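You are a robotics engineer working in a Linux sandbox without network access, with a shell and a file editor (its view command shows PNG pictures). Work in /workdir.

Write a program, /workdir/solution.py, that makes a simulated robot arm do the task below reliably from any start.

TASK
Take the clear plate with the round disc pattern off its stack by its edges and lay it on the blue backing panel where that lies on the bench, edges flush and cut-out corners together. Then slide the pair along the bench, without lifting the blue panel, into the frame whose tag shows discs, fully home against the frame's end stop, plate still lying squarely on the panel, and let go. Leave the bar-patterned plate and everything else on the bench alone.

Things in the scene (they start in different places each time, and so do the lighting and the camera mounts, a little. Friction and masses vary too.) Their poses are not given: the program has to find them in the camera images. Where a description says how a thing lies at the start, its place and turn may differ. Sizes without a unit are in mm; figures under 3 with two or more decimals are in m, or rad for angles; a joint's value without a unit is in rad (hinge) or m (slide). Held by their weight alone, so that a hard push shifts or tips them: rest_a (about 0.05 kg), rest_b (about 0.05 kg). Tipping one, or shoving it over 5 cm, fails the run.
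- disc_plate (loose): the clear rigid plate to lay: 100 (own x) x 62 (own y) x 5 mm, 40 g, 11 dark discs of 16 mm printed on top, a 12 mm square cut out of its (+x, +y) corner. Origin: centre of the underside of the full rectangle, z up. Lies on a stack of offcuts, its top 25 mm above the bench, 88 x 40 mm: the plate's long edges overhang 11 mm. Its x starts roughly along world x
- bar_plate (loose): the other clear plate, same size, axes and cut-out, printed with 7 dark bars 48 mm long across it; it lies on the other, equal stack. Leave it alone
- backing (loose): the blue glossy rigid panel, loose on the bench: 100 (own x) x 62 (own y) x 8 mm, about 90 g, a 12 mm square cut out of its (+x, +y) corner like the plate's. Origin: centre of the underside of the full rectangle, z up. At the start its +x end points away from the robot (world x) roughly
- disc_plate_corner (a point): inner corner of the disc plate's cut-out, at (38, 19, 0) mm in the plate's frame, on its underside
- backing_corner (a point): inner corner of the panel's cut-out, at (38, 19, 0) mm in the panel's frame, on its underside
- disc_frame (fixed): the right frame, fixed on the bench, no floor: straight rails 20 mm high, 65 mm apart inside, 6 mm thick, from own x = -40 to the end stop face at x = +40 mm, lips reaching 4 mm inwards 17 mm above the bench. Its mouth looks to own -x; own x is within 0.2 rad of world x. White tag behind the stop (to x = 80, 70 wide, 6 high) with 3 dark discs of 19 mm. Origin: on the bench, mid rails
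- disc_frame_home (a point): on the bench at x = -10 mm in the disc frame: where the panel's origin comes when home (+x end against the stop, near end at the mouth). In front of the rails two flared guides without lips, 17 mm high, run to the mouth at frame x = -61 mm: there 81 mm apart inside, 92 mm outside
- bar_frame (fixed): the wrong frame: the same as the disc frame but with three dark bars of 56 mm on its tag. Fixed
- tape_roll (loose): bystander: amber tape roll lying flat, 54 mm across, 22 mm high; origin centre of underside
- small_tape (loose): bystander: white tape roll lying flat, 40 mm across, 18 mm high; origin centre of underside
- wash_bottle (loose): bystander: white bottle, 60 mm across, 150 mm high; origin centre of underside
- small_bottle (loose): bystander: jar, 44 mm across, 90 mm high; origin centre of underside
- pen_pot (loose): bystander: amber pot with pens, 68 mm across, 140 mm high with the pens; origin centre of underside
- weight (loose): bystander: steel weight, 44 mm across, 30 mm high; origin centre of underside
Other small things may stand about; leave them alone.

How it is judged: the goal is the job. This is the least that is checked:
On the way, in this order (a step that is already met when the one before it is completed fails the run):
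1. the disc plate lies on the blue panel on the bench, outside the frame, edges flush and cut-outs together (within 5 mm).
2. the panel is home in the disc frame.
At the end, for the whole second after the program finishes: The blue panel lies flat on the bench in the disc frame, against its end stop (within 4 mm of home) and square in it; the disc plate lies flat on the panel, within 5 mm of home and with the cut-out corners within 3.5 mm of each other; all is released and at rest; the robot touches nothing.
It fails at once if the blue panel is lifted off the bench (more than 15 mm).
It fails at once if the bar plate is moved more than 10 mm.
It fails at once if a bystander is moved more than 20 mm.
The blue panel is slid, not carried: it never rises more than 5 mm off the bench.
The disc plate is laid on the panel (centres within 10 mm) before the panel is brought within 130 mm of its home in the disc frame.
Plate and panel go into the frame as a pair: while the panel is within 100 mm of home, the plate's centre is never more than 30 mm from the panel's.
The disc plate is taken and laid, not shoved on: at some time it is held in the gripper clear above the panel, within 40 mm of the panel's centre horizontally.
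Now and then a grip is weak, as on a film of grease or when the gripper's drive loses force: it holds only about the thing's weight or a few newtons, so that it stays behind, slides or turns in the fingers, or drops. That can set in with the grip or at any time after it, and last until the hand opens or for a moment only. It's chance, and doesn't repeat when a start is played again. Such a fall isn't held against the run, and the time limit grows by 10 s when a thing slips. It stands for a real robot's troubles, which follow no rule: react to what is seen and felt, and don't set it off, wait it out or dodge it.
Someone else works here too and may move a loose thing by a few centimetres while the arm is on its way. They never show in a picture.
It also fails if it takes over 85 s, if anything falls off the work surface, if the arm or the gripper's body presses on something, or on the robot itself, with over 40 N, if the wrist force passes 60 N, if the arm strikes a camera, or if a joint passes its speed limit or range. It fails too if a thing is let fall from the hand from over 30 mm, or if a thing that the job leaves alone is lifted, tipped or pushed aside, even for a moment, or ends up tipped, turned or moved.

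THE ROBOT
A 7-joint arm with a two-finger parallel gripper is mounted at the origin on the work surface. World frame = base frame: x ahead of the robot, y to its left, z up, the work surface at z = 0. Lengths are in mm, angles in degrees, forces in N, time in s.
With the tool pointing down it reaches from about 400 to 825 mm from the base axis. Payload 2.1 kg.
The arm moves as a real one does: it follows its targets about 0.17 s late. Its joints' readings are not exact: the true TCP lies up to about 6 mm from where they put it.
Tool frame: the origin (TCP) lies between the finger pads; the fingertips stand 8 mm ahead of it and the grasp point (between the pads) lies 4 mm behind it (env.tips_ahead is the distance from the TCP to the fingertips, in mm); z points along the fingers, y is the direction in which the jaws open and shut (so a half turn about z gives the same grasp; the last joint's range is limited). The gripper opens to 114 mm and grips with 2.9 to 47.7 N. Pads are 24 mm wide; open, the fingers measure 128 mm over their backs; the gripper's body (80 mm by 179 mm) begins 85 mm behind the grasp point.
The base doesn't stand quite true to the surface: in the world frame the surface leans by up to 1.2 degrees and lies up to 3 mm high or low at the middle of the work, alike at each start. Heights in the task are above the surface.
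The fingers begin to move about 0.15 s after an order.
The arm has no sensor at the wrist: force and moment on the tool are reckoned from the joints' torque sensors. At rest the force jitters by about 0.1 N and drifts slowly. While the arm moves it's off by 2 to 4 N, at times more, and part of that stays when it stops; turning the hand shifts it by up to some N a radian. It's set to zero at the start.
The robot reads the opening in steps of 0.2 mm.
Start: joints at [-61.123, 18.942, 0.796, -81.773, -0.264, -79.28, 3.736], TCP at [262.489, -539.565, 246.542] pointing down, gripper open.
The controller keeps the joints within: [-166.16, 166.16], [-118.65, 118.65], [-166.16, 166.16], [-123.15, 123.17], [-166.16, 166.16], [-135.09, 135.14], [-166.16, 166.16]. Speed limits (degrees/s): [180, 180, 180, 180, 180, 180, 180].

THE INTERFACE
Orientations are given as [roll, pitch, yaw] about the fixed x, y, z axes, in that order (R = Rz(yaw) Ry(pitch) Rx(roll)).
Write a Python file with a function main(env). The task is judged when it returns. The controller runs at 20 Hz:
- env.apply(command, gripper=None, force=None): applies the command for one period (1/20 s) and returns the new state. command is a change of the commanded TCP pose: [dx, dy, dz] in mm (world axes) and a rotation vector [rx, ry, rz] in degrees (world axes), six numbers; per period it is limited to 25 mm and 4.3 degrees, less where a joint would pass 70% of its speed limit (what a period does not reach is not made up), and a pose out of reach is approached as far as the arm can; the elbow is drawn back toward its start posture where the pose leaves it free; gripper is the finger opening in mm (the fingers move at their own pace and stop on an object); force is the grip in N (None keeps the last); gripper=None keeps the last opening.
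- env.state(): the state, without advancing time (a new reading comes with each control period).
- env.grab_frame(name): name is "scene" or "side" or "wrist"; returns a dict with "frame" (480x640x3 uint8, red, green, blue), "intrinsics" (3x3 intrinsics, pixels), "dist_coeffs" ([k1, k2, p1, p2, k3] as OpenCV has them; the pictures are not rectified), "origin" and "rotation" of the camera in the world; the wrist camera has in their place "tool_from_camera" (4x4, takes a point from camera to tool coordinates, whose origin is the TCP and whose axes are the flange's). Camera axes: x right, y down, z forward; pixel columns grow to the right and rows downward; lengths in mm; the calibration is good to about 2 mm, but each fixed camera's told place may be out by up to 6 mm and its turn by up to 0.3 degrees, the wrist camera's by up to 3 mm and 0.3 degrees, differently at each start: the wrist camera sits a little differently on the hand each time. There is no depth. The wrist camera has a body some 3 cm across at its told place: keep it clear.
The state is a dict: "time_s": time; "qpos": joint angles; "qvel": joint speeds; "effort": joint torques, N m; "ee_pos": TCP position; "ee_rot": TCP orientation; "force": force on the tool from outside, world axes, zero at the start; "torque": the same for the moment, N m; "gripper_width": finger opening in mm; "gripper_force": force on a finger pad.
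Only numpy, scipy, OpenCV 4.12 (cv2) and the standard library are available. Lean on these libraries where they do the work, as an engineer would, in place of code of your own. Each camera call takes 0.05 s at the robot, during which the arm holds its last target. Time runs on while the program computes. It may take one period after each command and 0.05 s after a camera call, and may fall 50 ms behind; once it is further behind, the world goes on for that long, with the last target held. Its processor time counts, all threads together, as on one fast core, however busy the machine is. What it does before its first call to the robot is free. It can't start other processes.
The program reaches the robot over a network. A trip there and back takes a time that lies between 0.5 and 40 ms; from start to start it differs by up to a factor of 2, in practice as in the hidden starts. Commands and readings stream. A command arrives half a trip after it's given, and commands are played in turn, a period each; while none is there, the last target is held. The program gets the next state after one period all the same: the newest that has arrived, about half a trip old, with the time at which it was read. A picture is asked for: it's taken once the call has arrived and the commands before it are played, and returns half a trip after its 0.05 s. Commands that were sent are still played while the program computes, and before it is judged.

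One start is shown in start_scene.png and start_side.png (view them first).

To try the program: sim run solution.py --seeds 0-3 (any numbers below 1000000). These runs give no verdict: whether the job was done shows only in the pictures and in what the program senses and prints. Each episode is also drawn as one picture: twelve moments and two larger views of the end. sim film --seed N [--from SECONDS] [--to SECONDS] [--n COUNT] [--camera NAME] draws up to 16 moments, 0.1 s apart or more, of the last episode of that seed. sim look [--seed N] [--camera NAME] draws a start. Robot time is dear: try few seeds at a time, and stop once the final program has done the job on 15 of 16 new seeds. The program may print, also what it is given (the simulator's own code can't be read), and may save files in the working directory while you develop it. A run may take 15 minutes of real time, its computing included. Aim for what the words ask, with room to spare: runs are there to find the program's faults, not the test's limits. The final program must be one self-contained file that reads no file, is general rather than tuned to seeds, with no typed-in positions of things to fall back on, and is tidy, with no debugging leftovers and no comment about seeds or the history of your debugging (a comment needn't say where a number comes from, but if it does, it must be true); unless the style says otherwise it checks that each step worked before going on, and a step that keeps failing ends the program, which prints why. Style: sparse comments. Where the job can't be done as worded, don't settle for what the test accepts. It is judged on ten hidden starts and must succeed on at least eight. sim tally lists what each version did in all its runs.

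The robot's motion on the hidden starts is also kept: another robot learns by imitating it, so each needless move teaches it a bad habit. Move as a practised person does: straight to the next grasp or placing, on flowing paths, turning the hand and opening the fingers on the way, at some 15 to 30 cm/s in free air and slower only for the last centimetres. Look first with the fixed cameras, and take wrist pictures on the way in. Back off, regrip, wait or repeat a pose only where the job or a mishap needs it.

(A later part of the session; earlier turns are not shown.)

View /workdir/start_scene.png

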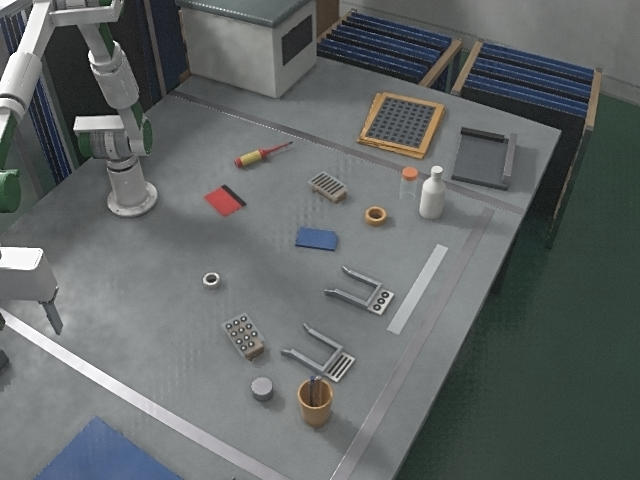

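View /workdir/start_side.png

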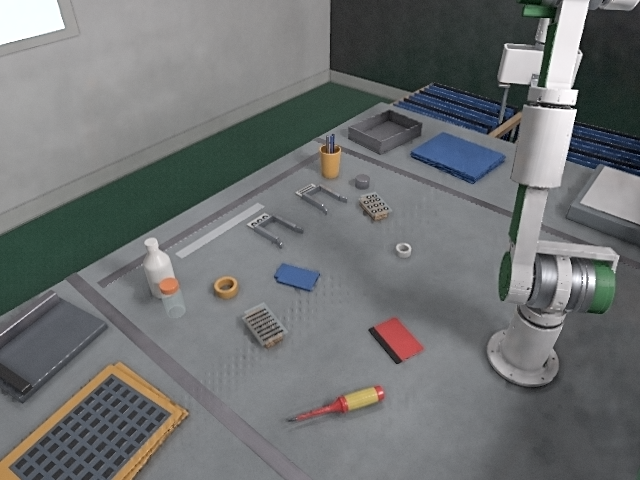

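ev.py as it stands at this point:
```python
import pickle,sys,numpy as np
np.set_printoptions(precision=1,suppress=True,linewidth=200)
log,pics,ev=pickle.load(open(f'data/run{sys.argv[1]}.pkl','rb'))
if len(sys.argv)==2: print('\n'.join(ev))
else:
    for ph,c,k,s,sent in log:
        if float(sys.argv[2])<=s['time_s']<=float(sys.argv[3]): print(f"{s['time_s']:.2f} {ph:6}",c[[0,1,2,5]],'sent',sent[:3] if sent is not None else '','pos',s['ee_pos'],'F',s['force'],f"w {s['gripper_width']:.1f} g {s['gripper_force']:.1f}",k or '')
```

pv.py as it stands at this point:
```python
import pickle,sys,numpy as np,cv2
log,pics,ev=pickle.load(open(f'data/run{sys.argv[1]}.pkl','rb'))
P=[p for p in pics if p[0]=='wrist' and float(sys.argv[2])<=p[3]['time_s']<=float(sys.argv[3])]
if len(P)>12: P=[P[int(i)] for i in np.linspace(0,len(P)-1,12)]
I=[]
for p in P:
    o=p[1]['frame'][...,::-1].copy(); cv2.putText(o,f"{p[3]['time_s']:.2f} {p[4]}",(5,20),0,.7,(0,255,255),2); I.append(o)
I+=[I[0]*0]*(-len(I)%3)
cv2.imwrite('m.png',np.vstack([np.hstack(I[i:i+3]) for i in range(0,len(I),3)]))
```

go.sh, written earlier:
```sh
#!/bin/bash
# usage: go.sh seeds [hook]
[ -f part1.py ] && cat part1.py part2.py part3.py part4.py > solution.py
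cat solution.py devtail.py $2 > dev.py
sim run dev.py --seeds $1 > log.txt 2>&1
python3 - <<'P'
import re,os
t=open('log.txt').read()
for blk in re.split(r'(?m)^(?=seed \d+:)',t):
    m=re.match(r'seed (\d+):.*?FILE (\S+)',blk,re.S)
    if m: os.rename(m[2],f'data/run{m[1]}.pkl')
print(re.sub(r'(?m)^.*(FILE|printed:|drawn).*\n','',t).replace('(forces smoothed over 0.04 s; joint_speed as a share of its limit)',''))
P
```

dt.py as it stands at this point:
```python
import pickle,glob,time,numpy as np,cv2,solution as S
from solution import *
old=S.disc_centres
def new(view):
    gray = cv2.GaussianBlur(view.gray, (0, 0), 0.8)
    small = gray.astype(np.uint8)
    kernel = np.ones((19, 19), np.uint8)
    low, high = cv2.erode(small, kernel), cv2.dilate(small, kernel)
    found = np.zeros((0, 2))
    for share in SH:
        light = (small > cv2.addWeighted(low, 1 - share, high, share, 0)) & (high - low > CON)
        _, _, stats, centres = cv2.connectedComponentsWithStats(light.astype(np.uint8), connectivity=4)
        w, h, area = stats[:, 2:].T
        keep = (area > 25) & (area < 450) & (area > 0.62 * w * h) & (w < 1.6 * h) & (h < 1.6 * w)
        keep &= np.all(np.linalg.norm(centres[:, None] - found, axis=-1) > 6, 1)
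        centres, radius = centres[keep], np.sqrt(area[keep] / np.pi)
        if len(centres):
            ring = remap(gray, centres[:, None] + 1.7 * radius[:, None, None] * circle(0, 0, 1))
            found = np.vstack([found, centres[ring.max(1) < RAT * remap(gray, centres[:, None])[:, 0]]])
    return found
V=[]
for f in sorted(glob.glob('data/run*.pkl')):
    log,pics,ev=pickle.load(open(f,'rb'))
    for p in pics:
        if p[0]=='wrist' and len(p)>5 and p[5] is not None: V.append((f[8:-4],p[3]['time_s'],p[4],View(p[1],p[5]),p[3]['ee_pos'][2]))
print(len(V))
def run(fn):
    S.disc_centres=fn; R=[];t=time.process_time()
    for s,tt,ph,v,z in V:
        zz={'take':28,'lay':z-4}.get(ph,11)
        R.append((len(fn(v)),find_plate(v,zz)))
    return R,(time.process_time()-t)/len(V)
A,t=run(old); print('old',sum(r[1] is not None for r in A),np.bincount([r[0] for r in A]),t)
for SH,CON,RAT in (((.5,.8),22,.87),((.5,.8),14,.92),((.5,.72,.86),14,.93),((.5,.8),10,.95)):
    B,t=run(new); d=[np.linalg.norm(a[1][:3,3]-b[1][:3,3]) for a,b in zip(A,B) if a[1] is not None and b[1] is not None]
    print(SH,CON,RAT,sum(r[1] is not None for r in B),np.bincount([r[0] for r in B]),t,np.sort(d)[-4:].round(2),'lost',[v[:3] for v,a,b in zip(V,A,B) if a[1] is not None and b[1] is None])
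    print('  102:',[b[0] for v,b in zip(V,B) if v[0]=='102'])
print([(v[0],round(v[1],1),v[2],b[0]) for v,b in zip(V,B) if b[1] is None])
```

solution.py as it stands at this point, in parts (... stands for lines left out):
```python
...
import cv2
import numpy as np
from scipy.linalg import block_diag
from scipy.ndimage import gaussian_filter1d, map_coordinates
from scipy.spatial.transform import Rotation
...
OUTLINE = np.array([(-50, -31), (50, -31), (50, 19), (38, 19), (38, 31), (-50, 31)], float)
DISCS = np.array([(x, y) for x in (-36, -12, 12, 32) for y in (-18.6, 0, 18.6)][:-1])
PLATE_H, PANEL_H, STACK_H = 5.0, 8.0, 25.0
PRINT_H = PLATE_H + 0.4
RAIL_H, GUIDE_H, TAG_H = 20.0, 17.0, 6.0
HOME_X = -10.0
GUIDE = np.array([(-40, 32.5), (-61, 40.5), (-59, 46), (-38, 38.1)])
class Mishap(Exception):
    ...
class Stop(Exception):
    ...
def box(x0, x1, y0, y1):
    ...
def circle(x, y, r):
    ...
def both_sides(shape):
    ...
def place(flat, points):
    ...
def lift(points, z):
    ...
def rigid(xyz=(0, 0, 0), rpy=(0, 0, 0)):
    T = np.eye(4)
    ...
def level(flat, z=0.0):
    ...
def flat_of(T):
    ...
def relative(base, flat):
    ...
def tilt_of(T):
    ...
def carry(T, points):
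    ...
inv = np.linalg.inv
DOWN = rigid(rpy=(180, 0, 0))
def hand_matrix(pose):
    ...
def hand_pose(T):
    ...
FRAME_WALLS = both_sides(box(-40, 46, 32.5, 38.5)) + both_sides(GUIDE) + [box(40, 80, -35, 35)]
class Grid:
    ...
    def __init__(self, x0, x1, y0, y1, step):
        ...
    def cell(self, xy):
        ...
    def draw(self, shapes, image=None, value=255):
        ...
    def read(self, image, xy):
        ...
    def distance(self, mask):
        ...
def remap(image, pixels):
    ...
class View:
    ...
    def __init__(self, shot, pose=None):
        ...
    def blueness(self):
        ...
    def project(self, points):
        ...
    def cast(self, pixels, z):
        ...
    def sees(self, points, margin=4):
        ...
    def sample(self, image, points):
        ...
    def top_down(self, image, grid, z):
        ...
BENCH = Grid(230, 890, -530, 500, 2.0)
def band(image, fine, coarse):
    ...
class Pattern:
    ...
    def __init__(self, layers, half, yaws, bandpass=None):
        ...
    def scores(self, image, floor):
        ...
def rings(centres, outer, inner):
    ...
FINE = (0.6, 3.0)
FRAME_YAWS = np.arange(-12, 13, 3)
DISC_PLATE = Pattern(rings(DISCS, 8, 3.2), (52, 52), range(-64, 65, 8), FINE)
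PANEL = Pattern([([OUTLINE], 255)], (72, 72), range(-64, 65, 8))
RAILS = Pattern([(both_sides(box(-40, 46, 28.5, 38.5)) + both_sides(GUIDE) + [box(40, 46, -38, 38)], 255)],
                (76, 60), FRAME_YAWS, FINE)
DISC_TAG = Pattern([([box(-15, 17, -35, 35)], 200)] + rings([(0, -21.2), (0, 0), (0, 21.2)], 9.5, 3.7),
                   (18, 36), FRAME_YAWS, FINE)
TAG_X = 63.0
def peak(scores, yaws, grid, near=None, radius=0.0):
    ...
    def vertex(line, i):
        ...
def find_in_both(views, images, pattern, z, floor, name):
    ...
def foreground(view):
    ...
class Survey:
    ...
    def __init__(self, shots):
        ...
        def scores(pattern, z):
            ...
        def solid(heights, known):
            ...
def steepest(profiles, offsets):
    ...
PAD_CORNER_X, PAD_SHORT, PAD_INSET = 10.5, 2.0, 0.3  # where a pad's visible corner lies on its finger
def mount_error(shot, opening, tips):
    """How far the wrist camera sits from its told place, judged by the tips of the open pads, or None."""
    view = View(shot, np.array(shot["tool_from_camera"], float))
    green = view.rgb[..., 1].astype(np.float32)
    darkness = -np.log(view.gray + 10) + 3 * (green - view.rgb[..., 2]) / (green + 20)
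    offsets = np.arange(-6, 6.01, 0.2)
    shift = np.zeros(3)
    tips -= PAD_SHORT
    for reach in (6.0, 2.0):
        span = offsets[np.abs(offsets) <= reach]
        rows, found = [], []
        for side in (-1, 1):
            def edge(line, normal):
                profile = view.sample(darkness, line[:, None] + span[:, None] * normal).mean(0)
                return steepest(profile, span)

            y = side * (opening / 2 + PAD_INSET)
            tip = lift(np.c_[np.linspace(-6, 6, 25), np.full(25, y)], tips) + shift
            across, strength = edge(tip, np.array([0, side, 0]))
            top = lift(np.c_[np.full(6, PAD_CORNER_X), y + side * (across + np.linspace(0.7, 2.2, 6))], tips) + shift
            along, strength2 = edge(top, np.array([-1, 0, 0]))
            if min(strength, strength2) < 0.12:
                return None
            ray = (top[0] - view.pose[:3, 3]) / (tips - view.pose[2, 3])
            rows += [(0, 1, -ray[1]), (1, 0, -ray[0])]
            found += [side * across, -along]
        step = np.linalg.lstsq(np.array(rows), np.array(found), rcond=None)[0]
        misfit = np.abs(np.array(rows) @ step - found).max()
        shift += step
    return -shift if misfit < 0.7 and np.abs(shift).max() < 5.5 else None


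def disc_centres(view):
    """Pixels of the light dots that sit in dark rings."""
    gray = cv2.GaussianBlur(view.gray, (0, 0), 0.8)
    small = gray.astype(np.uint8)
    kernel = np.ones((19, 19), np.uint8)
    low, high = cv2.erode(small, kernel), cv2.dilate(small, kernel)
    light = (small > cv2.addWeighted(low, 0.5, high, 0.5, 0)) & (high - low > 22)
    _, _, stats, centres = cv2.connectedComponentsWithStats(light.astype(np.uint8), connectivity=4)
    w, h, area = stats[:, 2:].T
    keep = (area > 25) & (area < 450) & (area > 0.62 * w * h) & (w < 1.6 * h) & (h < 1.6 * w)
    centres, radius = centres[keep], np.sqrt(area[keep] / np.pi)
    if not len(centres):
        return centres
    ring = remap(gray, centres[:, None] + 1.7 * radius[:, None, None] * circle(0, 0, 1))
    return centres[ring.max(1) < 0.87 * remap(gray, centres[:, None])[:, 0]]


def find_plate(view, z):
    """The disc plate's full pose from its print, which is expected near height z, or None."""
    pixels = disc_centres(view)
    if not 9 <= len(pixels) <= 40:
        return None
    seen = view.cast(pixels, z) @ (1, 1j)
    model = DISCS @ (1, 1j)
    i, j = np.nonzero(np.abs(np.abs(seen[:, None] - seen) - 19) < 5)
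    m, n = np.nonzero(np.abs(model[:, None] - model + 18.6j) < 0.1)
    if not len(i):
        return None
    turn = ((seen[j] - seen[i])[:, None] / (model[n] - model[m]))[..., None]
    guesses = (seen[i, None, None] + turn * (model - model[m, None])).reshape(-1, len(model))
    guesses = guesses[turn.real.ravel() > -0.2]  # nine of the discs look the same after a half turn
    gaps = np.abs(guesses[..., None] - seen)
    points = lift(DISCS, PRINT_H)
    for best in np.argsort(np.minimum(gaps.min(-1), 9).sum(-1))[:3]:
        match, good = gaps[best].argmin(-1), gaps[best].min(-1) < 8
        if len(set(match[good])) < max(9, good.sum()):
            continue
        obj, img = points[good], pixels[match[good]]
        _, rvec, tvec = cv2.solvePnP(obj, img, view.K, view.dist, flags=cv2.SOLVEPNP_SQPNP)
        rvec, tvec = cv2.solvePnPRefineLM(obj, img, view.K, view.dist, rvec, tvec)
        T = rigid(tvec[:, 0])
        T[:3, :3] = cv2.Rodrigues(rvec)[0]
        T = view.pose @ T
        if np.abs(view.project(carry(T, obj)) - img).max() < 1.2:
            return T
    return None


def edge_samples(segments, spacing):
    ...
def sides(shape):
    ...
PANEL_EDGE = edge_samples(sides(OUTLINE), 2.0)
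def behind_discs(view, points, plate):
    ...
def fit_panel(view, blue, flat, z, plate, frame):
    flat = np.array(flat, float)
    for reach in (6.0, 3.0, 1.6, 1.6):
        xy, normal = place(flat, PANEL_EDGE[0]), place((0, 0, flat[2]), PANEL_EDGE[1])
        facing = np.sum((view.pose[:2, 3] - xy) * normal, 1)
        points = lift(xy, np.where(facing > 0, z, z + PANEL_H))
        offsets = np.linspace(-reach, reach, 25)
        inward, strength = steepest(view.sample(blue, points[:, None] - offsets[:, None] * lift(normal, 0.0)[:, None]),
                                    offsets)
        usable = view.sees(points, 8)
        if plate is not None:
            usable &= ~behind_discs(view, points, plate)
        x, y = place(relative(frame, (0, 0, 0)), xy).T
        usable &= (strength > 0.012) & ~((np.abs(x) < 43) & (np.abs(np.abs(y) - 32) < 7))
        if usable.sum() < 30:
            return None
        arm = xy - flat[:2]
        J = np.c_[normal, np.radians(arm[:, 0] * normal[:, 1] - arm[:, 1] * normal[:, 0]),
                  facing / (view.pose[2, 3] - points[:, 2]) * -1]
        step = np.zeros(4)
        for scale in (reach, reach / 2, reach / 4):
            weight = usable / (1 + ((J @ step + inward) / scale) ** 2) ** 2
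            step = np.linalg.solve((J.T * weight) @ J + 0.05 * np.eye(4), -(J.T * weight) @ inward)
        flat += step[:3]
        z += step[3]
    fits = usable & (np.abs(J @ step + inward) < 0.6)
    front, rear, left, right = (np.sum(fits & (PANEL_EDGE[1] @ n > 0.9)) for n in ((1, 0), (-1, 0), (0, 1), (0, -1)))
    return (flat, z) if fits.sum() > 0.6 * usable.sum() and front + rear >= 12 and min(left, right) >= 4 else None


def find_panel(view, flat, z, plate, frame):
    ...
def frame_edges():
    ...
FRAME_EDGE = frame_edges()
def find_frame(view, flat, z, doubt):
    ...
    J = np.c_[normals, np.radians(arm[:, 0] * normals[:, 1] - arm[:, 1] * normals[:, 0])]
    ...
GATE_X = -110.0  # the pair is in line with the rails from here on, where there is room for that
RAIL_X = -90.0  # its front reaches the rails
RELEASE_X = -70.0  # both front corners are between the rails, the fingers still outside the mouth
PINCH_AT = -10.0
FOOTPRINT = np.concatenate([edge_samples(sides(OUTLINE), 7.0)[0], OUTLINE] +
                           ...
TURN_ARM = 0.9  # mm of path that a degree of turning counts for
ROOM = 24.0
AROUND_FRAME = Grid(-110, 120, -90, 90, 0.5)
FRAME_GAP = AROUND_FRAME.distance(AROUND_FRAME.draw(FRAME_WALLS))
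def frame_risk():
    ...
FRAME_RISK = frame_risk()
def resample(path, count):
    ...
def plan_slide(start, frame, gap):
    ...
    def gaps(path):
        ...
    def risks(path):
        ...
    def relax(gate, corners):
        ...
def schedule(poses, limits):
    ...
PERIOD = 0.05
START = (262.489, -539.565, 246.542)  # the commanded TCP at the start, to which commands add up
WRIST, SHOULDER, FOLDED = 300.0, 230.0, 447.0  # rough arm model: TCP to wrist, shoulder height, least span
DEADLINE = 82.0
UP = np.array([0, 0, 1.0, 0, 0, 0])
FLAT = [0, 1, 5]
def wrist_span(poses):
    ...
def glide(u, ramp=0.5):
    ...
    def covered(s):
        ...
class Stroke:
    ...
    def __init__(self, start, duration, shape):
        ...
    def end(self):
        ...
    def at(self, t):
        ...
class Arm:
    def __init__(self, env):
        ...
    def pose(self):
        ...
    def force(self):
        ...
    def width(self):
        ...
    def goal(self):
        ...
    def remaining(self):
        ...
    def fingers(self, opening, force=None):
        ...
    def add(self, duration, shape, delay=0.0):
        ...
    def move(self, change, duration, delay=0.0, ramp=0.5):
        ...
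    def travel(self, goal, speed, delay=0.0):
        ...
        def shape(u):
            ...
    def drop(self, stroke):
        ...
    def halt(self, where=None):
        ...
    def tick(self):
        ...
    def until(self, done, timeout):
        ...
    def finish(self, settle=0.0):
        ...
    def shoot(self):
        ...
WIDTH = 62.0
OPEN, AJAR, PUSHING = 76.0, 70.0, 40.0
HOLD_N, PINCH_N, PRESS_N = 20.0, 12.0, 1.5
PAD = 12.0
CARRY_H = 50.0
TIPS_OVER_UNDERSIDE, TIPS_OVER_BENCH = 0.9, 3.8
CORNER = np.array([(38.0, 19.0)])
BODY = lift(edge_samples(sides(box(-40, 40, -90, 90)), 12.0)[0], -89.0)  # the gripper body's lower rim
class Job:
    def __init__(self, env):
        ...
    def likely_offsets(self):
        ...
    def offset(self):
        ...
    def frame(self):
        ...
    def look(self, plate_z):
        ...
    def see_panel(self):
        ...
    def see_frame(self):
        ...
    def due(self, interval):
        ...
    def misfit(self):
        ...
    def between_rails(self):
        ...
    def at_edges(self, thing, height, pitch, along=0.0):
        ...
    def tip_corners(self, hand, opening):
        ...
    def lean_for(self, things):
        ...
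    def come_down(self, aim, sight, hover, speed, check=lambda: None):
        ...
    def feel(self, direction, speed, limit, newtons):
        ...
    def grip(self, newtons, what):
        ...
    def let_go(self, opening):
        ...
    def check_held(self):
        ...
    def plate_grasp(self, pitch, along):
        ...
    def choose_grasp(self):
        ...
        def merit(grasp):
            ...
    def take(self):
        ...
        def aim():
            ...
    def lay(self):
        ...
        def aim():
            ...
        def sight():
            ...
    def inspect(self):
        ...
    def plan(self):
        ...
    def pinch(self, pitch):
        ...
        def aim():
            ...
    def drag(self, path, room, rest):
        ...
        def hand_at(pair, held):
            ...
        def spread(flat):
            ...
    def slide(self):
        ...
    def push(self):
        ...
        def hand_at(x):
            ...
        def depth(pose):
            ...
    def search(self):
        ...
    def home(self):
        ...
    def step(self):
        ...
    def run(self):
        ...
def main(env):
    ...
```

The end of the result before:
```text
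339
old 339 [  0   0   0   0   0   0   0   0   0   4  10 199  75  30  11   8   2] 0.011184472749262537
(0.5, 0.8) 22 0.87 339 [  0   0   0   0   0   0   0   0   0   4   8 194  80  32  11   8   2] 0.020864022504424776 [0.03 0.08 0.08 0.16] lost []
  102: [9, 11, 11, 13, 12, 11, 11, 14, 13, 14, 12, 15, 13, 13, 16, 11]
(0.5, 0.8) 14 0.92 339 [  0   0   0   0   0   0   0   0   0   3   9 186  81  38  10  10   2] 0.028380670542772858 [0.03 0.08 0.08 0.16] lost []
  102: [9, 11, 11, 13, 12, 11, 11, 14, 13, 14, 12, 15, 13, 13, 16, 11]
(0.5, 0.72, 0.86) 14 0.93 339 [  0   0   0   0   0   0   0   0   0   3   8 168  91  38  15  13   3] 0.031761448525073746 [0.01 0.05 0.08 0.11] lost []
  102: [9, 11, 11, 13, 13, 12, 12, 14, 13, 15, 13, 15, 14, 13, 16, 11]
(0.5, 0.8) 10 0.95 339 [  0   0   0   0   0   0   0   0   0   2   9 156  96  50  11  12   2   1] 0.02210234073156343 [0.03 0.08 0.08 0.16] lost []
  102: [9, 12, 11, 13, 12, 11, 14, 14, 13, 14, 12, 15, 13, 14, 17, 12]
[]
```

```bash
cd /workdir && python3 - <<'E'
s=open('dt.py').read()
s=s.replace("if p[0]=='wrist' and len(p)>5 and p[5] is not None: V.append((f[8:-4],p[3]['time_s'],p[4],View(p[1],p[5]),p[3]['ee_pos'][2]))",
"if p[0]=='wrist' and len(p)>5 and p[3]['time_s']>1: V.append((f[8:-4],p[3]['time_s'],p[4],View(p[1],p[5] if p[5] is not None else rigid(p[3]['ee_pos'],p[3]['ee_rot'])@np.array(p[1]['tool_from_camera'])),p[3]['ee_pos'][2]))")
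open('dt.py','w').write(s)
E
python3 dt.py; python3 - <<'E'
import pickle,numpy as np
log,pics,ev=pickle.load(open('/workdir/data/run102.pkl','rb'))
p=[p for p in pics if abs(p[3]['time_s']-8.98)<.1][0]
print(p[1]['frame'][388,268:320:2].T)
E
```

```text
355
old 339 [  0   0   2   1   0   0   0   0   6   5  14 199  76  31  11   8   2] 0.013432540591549297
(0.5, 0.8) 22 0.87 344 [  0   0   0   1   0   1   0   1   3   4  11 195  84  34  11   8   2] 0.025910001538028166 [0.03 0.08 0.08 0.16] lost []
  102: [8, 9, 11, 11, 13, 12, 11, 11, 12, 13, 14, 13, 14, 12, 15, 11, 13, 13, 12, 12, 16, 11]
(0.5, 0.8) 14 0.92 345 [  0   0   0   1   0   0   1   0   3   4  12 187  84  41  10  10   2] 0.023629391808450705 [0.03 0.08 0.08 0.16] lost []
  102: [8, 9, 11, 11, 13, 12, 11, 11, 13, 13, 14, 13, 14, 12, 15, 11, 13, 13, 12, 12, 16, 11]
(0.5, 0.72, 0.86) 14 0.93 345 [  0   0   0   0   1   0   0   0   3   5  11 168  94  40  17  13   3] 0.030714627208450695 [0.01 0.05 0.08 0.11] lost []
  102: [8, 9, 11, 11, 13, 13, 12, 12, 14, 13, 14, 13, 15, 13, 15, 13, 14, 13, 12, 12, 16, 11]
(0.5, 0.8) 10 0.95 345 [  0   0   0   1   0   0   1   0   3   3  12 157  99  52  12  12   2   1] 0.022384775456338032 [0.03 0.08 0.08 0.16] lost []
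  102: [8, 9, 12, 11, 13, 12, 11, 14, 13, 13, 14, 13, 14, 12, 15, 11, 13, 14, 12, 12, 17, 12]
[('0', 3.8, 'take', 8), ('10', 7.5, 'take', 12), ('102', 3.9, 'take', 8), ('11', 3.6, 'take', 3), ('11', 3.9, 'take', 8), ('15', 4.0, 'take', 6), ('19', 2.1, 'take', 10), ('25', 3.9, 'take', 10), ('8', 4.3, 'take', 14), ('9', 5.9, 'take', 10)]
[[132 136 130 103 147 147 148 145 149 189 204 203 201 202 204 206 160 155
  157 157 158 156 113 130 130 130]
 [140 144 136 105 146 145 146 144 151 194 211 210 208 209 211 212 163 154
  154 155 156 156 117 137 137 135]
 [156 159 147 109 146 143 144 143 150 195 212 211 209 210 212 212 163 153
  153 154 155 158 123 147 148 143]]
```

```bash
cd /workdir && cp solution.py old/sol_v58.py && python3 - <<'E'
s=open('solution.py').read()
a=s.index('def disc_centres(view):'); b=s.index('    if not 9 <= len(pixels) <= 40:')
s=s[:a]+'''def disc_centres(view):
    """Pixels of the light dots that sit in darker rings; each further set adds dots whose rings glare more."""
    gray = cv2.GaussianBlur(view.gray, (0, 0), 0.8)
    small = gray.astype(np.uint8)
    kernel = np.ones((19, 19), np.uint8)
    low, high = cv2.erode(small, kernel), cv2.dilate(small, kernel)
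    found = np.zeros((0, 2))
    for share, contrast, dimmer in ((0.5, 22, 0.87), (0.72, 14, 0.92), (0.86, 14, 0.94)):
        light = (small > cv2.addWeighted(low, 1 - share, high, share, 0)) & (high - low > contrast)
        _, _, stats, centres = cv2.connectedComponentsWithStats(light.astype(np.uint8), connectivity=4)
        w, h, area = stats[:, 2:].T
        keep = (area > 25) & (area < 450) & (area > 0.62 * w * h) & (w < 1.6 * h) & (h < 1.6 * w)
        keep &= np.all(np.linalg.norm(centres[:, None] - found, axis=-1) > 6, 1)
        if keep.any():
            centres, radius = centres[keep], np.sqrt(area[keep] / np.pi)
            ring = remap(gray, centres[:, None] + 1.7 * radius[:, None, None] * circle(0, 0, 1))
            found = np.vstack([found, centres[ring.max(1) < dimmer * remap(gray, centres[:, None])[:, 0]]])
            yield found


def fit_plate(view, pixels, z):
'''+s[b:]
s=s.replace('''            return T
    return None


def edge_samples''','''            return T
    return None


def find_plate(view, z):
    """The disc plate's full pose from its print, which is expected near height z, or None."""
    fits = (fit_plate(view, pixels, z) for pixels in disc_centres(view))
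    return next((T for T in fits if T is not None), None)


def edge_samples''')
open('solution.py','w').write(s)
E
cat > dt2.py <<'E'
import pickle,glob,time,numpy as np,cv2
from solution import *
n=0;miss=[];t=time.process_time()
for f in sorted(glob.glob('data/run*.pkl')):
    log,pics,ev=pickle.load(open(f,'rb'))
    for p in pics:
        if p[0]=='wrist' and len(p)>5 and p[3]['time_s']>1:
            v=View(p[1],p[5] if p[5] is not None else rigid(p[3]['ee_pos'],p[3]['ee_rot'])@np.array(p[1]['tool_from_camera']))
            n+=1
            if find_plate(v,{'take':28,'lay':p[3]['ee_pos'][2]-4}.get(p[4],11)) is None: miss.append((f[8:-4],round(p[3]['time_s'],1),p[4]))
print(n,miss)
E
python3 dt2.py && sim run solution.py --seeds 104-107
```

```text
355 [('0', 3.8, 'take'), ('10', 7.5, 'take'), ('102', 3.9, 'take'), ('11', 3.6, 'take'), ('11', 3.9, 'take'), ('15', 4.0, 'take'), ('19', 2.1, 'take'), ('25', 3.9, 'take'), ('8', 4.3, 'take'), ('9', 5.9, 'take')]
seed 104: ran (16.26 s, 0.5 s of it while the program computed)
  peaks (forces smoothed over 0.04 s; joint_speed as a share of its limit): {'wrist_N': 9.73, 'joint_speed': 0.23}
  printed:
    11.0 s: plate and panel were not both to be seen
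    done: the pair is home in the disc frame
seed 105: ran (16.4 s, 0.38 s of it while the program computed)
  peaks (forces smoothed over 0.04 s; joint_speed as a share of its limit): {'wrist_N': 9.04, 'joint_speed': 0.17}; upsets: ['backing was moved 29 mm at 2.4 s']
  printed:
    done: the pair is home in the disc frame
seed 106: ran (16.1 s, 0.58 s of it while the program computed)
  peaks (forces smoothed over 0.04 s; joint_speed as a share of its limit): {'wrist_N': 7.7, 'joint_speed': 0.15}
  printed:
    done: the pair is home in the disc frame
seed 107: ran (15.58 s, 0.65 s of it while the program computed)
  peaks (forces smoothed over 0.04 s; joint_speed as a share of its limit): {'wrist_N': 7.65, 'joint_speed': 0.25}
  printed:
    done: the pair is home in the disc frame
seed 104 drawn, picture: /workdir/pics/film_63_104.png
seed 105 drawn, picture: /workdir/pics/film_63_105.png
seed 106 drawn, picture: /workdir/pics/film_63_106.png
seed 107 drawn, picture: /workdir/pics/film_63_107.png
4 run
```

```bash
cd /workdir && ./go.sh 104 && python3 ev.py 104 && python3 pv.py 104 3 18
```

View /workdir/m.png

```text
seed 104: ran (15.9 s, 0.43 s of it while the program computed)
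  peaks : {'wrist_N': 8.3, 'joint_speed': 0.23}
    done: the pair is home in the disc frame
    END t=14.5 panel [-8.9 -1.  -0.1] plate [-8.7 -0.8 -0.1] offs [array([-0.4, -1.1, -0. ]), array([-2.1, -2.9, -0. ])] mount [0.5 0.9 0.3]
    tall room 213.0 push ['sp (8, 0) ']
1 run

0.00 == __init__
0.62 == take
0.62   choose_grasp (8, 0) 
3.93   look True [390.8 331.5  21.1  -1.    0.3  18.6] hand [390.7 245.9 100.7  -0.2   7.1  10.8]
4.25   look True [390.2 331.4  20.9  -0.5   0.5  18.5] hand [390.6 314.1  85.9  -0.2   7.7  17. ]
4.57   look True [389.8 332.   21.2  -0.6   0.3  18.5] hand [393.6 329.9  63.8  -0.    7.7  18. ]
4.87 == grip
5.22 == lay
6.58   look True [404.1 194.8  51.3  -0.2  -0.2  26.5] hand [402.  193.4  60.4   0.2   7.8  26.5]
6.58   see_panel True [405.4 101.2  29.1] z -4.0 misfit 94.8 inframe [-162.5   54.3   17.1]
6.89   look True [408.  129.   50.2  -0.2  -0.2  29.1] hand [405.9 127.4  59.4   0.1   7.8  29.1]
6.89   see_panel True [406.1 104.   28.9] z -3.1 misfit 45.3 inframe [-161.3   57.    16.9]
7.21   look True [407.  106.9  34.4  -0.2  -0.4  29.1] hand [404.9 105.3  43.5   0.1   7.7  29.1]
7.21   see_panel True [406.1 102.1  29.2] z -3.1 misfit 29.6 inframe [-161.7   55.1   17.2]
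7.46 == feel
8.02   look True [406.3 102.1   5.1  -0.6   0.2  29.1] hand [404.2 100.5  14.   -0.1   8.   29. ]
8.02   see_panel True [406.3 102.2  29.1] z -3.3 misfit 0.4 inframe [-160.5   55.8   17.1]
8.02   see_frame False 
8.02 == slide
8.02 == pinch
8.62 == grip
8.92 == drag
9.28   look True [407.2 101.    5.   -0.2   0.3  27.9] hand [398.6  96.    9.7   0.    8.1  27.9]
9.28   see_frame False 
9.60   look True [431.9  79.7   5.1  -0.3   0.3  20.2] hand [422.8  76.    9.9  -0.    8.   20.3]
9.60   see_frame False 
9.92   look True [457.7  58.3   5.2  -0.5   0.2  12.7] hand [448.2  55.9  10.2  -0.    8.2  12.8]
9.92   see_frame True [575.9  79.3  10.9] prior [574.9  81.   12. ]
10.38   look True [484.6  61.8   5.4  -0.4   0.2  12. ] hand [475.1  59.5  10.4  -0.    8.   12.1]
10.38   see_frame True [576.3  78.8   9.8] prior [574.9  81.   12. ]
10.90   look True [505.2  66.7   5.7  -0.3   0.1   9.6] hand [495.6  64.8  10.5  -0.    8.    9.7]
10.90   see_panel True [505.6  66.7   9.8] z -2.1 misfit 0.4 inframe [-71.8   0.2  -0.1]
10.90   see_frame True [576.5  79.4   9.9] prior [574.9  81.   12. ]
10.90 == push
13.05 == feel
14.47   look True [566.8  76.7   5.9   0.8  -0.1   9.9] hand [499.8  66.1  59.8   0.   -0.3   9.8]
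14.47   see_panel True [566.7  76.4   9.8] z -2.8 misfit 0.6 inframe [-10.2  -1.3  -0.1]
14.47   see_frame True [575.3  78.9   9.9] prior [574.9  81.   12. ]
```

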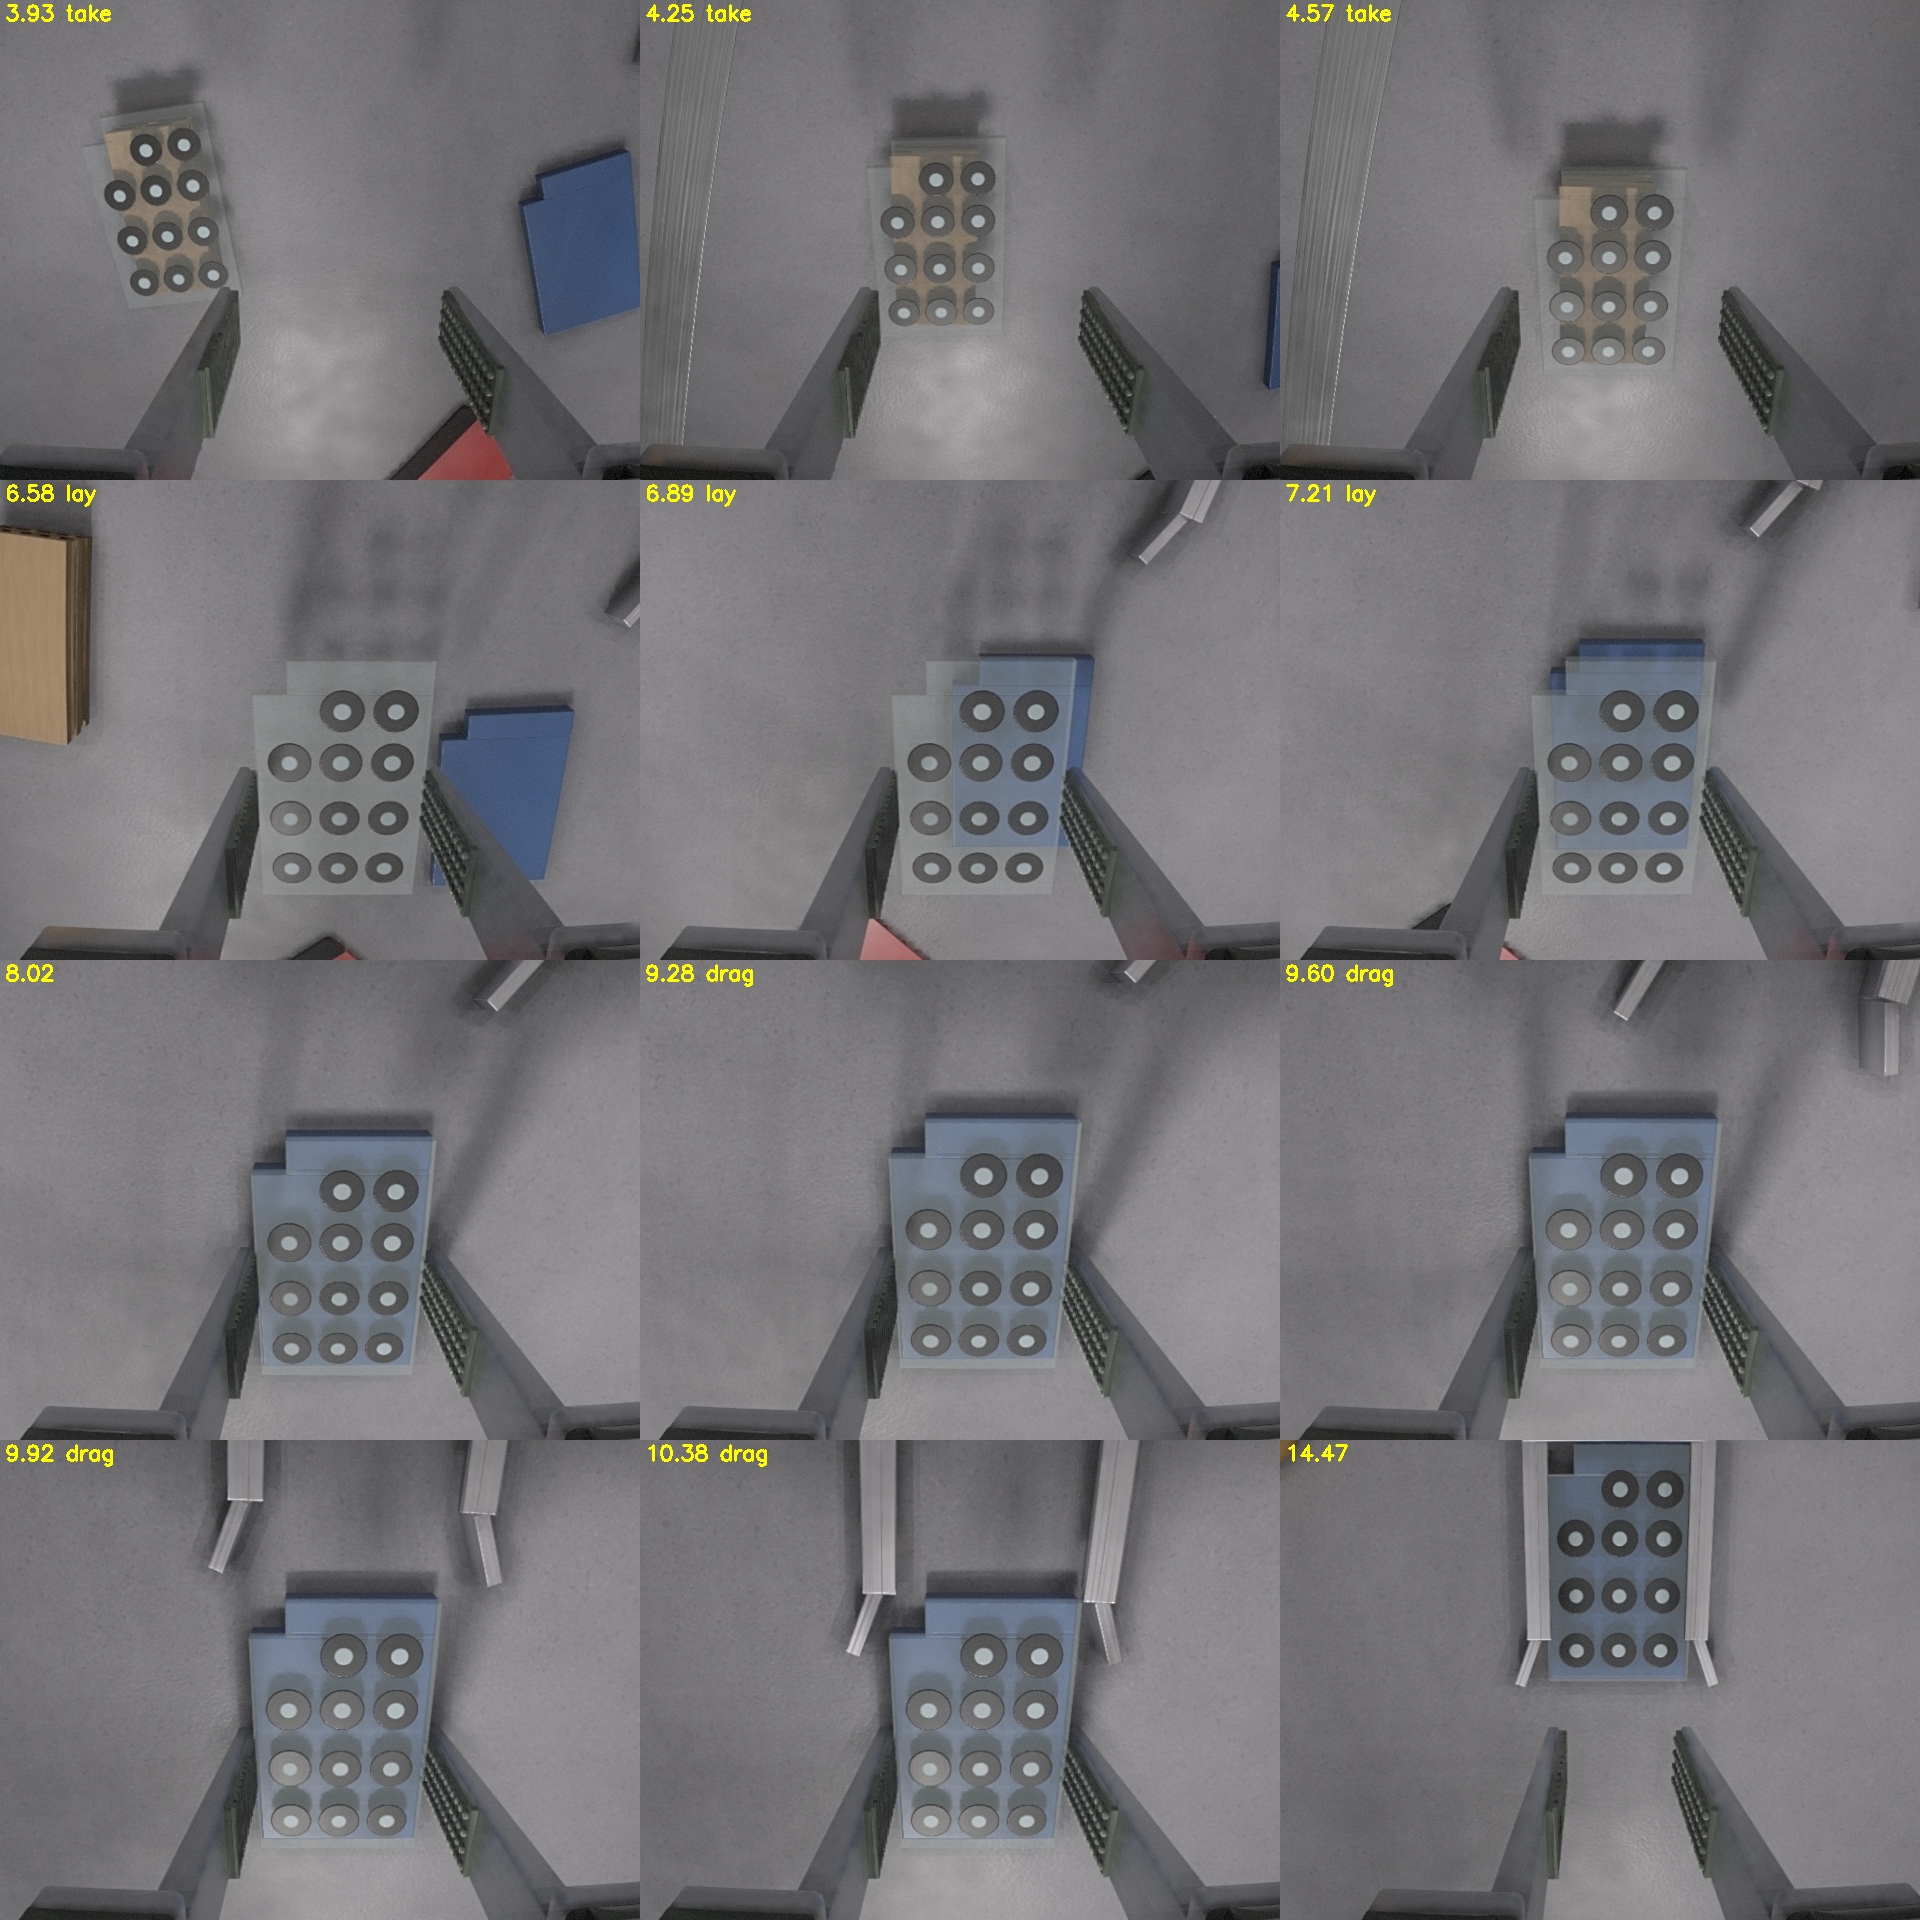

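```bash
cd /workdir && cat > dt3.py <<'E'
import pickle,glob,re,numpy as np,cv2
src=open('solution.py').read().replace("    return (flat, z) if fits.sum()","    LOG.append((int(fits.sum()),int(usable.sum()),int(front),int(rear),int(left),int(right)))\n    return (flat, z) if fits.sum()")
LOG=[]; exec(src)
def nums(s): return np.array(s.split(),float)
for f in sorted(glob.glob('data/run*.pkl')):
    log,pics,ev=pickle.load(open(f,'rb')); out=[]
    fr=[re.search(r'see_frame True \[(.*?)\]',e) for e in ev]; fr=[nums(m[1]) for m in fr if m]
    if not fr: continue
    for p in pics:
        if p[0]=='wrist' and len(p)>5 and p[5] is not None and p[4]=='':
            v=View(p[1],p[5]); T=find_plate(v,11)
            if T is None: continue
            LOG.clear(); r=find_panel(v,flat_of(T),T[2,3]-8,T,fr[-1]); out.append((round(relative(fr[-1],flat_of(T))[0]),r is not None,LOG[:1]))
    print(f[8:-4],out)
E
python3 dt3.py
```

```text
0 [(-141, True, [(120, 147, 27, 16, 27, 50)]), (-84, True, [(119, 139, 25, 5, 44, 45)]), (-9, True, [(46, 54, 3, 23, 13, 7)])]
1 [(-170, True, [(145, 161, 31, 31, 34, 49)]), (-80, True, [(135, 148, 23, 31, 38, 43)]), (-9, True, [(55, 56, 3, 31, 13, 8)])]
10 [(-184, True, [(140, 162, 31, 29, 31, 49)]), (-74, True, [(124, 143, 25, 26, 33, 40)]), (-10, True, [(52, 57, 2, 28, 14, 8)])]
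102 [(-9, True, [(51, 55, 3, 27, 13, 8)])]
104 [(-163, True, [(134, 150, 30, 23, 31, 50)]), (-71, True, [(130, 138, 22, 29, 40, 39)]), (-9, True, [(51, 56, 3, 30, 10, 8)])]
11 [(-161, True, [(142, 160, 31, 31, 31, 49)]), (-73, True, [(132, 143, 26, 31, 35, 40)]), (-9, True, [(55, 61, 3, 30, 14, 8)])]
12 [(-269, True, [(127, 143, 28, 2, 49, 48)]), (-71, True, [(122, 140, 24, 31, 28, 39)]), (-10, True, [(54, 55, 3, 31, 12, 8)])]
13 [(-198, True, [(120, 146, 14, 16, 40, 50)]), (-73, True, [(108, 122, 24, 12, 33, 39)]), (-10, True, [(55, 55, 3, 31, 13, 8)])]
14 [(-146, True, [(140, 162, 29, 31, 35, 45)]), (-72, True, [(122, 137, 23, 31, 29, 39)]), (-10, True, [(53, 56, 3, 31, 11, 8)])]
15 [(-261, True, [(116, 149, 25, 18, 31, 42)]), (-72, True, [(124, 137, 24, 28, 33, 39)]), (-9, True, [(54, 54, 2, 31, 13, 8)])]
18 [(-86, True, [(139, 162, 31, 24, 34, 50)]), (-72, True, [(122, 140, 24, 31, 29, 38)]), (-10, True, [(55, 57, 3, 31, 13, 8)])]
2 [(-277, True, [(136, 155, 25, 24, 37, 50)]), (-81, True, [(143, 152, 27, 30, 42, 44)]), (-10, True, [(55, 59, 3, 30, 14, 8)])]
25 [(-154, True, [(146, 162, 31, 31, 34, 50)]), (-73, True, [(123, 140, 24, 31, 28, 40)]), (-10, True, [(53, 55, 2, 30, 13, 8)])]
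28 [(-162, True, [(150, 162, 30, 27, 44, 49)]), (-72, True, [(134, 141, 25, 31, 39, 39)]), (-8, True, [(53, 53, 3, 31, 12, 7)])]
3 [(-190, True, [(134, 156, 27, 24, 33, 50)]), (-80, True, [(125, 140, 23, 21, 39, 42)]), (-10, True, [(50, 55, 3, 26, 13, 8)])]
35 [(-97, True, [(146, 162, 29, 31, 36, 50)]), (-72, True, [(111, 125, 23, 18, 31, 39)]), (-9, True, [(46, 54, 2, 24, 13, 7)])]
4 [(-133, True, [(145, 162, 31, 31, 33, 50)]), (-71, True, [(119, 141, 26, 25, 29, 39)]), (-10, True, [(49, 54, 2, 28, 11, 8)])]
5 [(-119, True, [(142, 161, 31, 31, 32, 48)]), (-72, True, [(119, 142, 25, 31, 23, 40)]), (-10, True, [(48, 54, 3, 31, 6, 8)])]
7 [(-239, True, [(133, 146, 28, 15, 41, 49)]), (-71, True, [(121, 128, 23, 22, 41, 35)]), (-9, True, [(47, 56, 4, 25, 10, 8)])]
8 [(-136, True, [(144, 162, 31, 31, 32, 50)]), (-78, True, [(140, 147, 25, 31, 43, 41)]), (-9, True, [(44, 55, 2, 20, 14, 8)])]
9 [(-199, True, [(152, 162, 31, 31, 42, 48)]), (-71, True, [(124, 139, 25, 31, 29, 39)]), (-10, True, [(54, 55, 3, 31, 12, 8)])]
```

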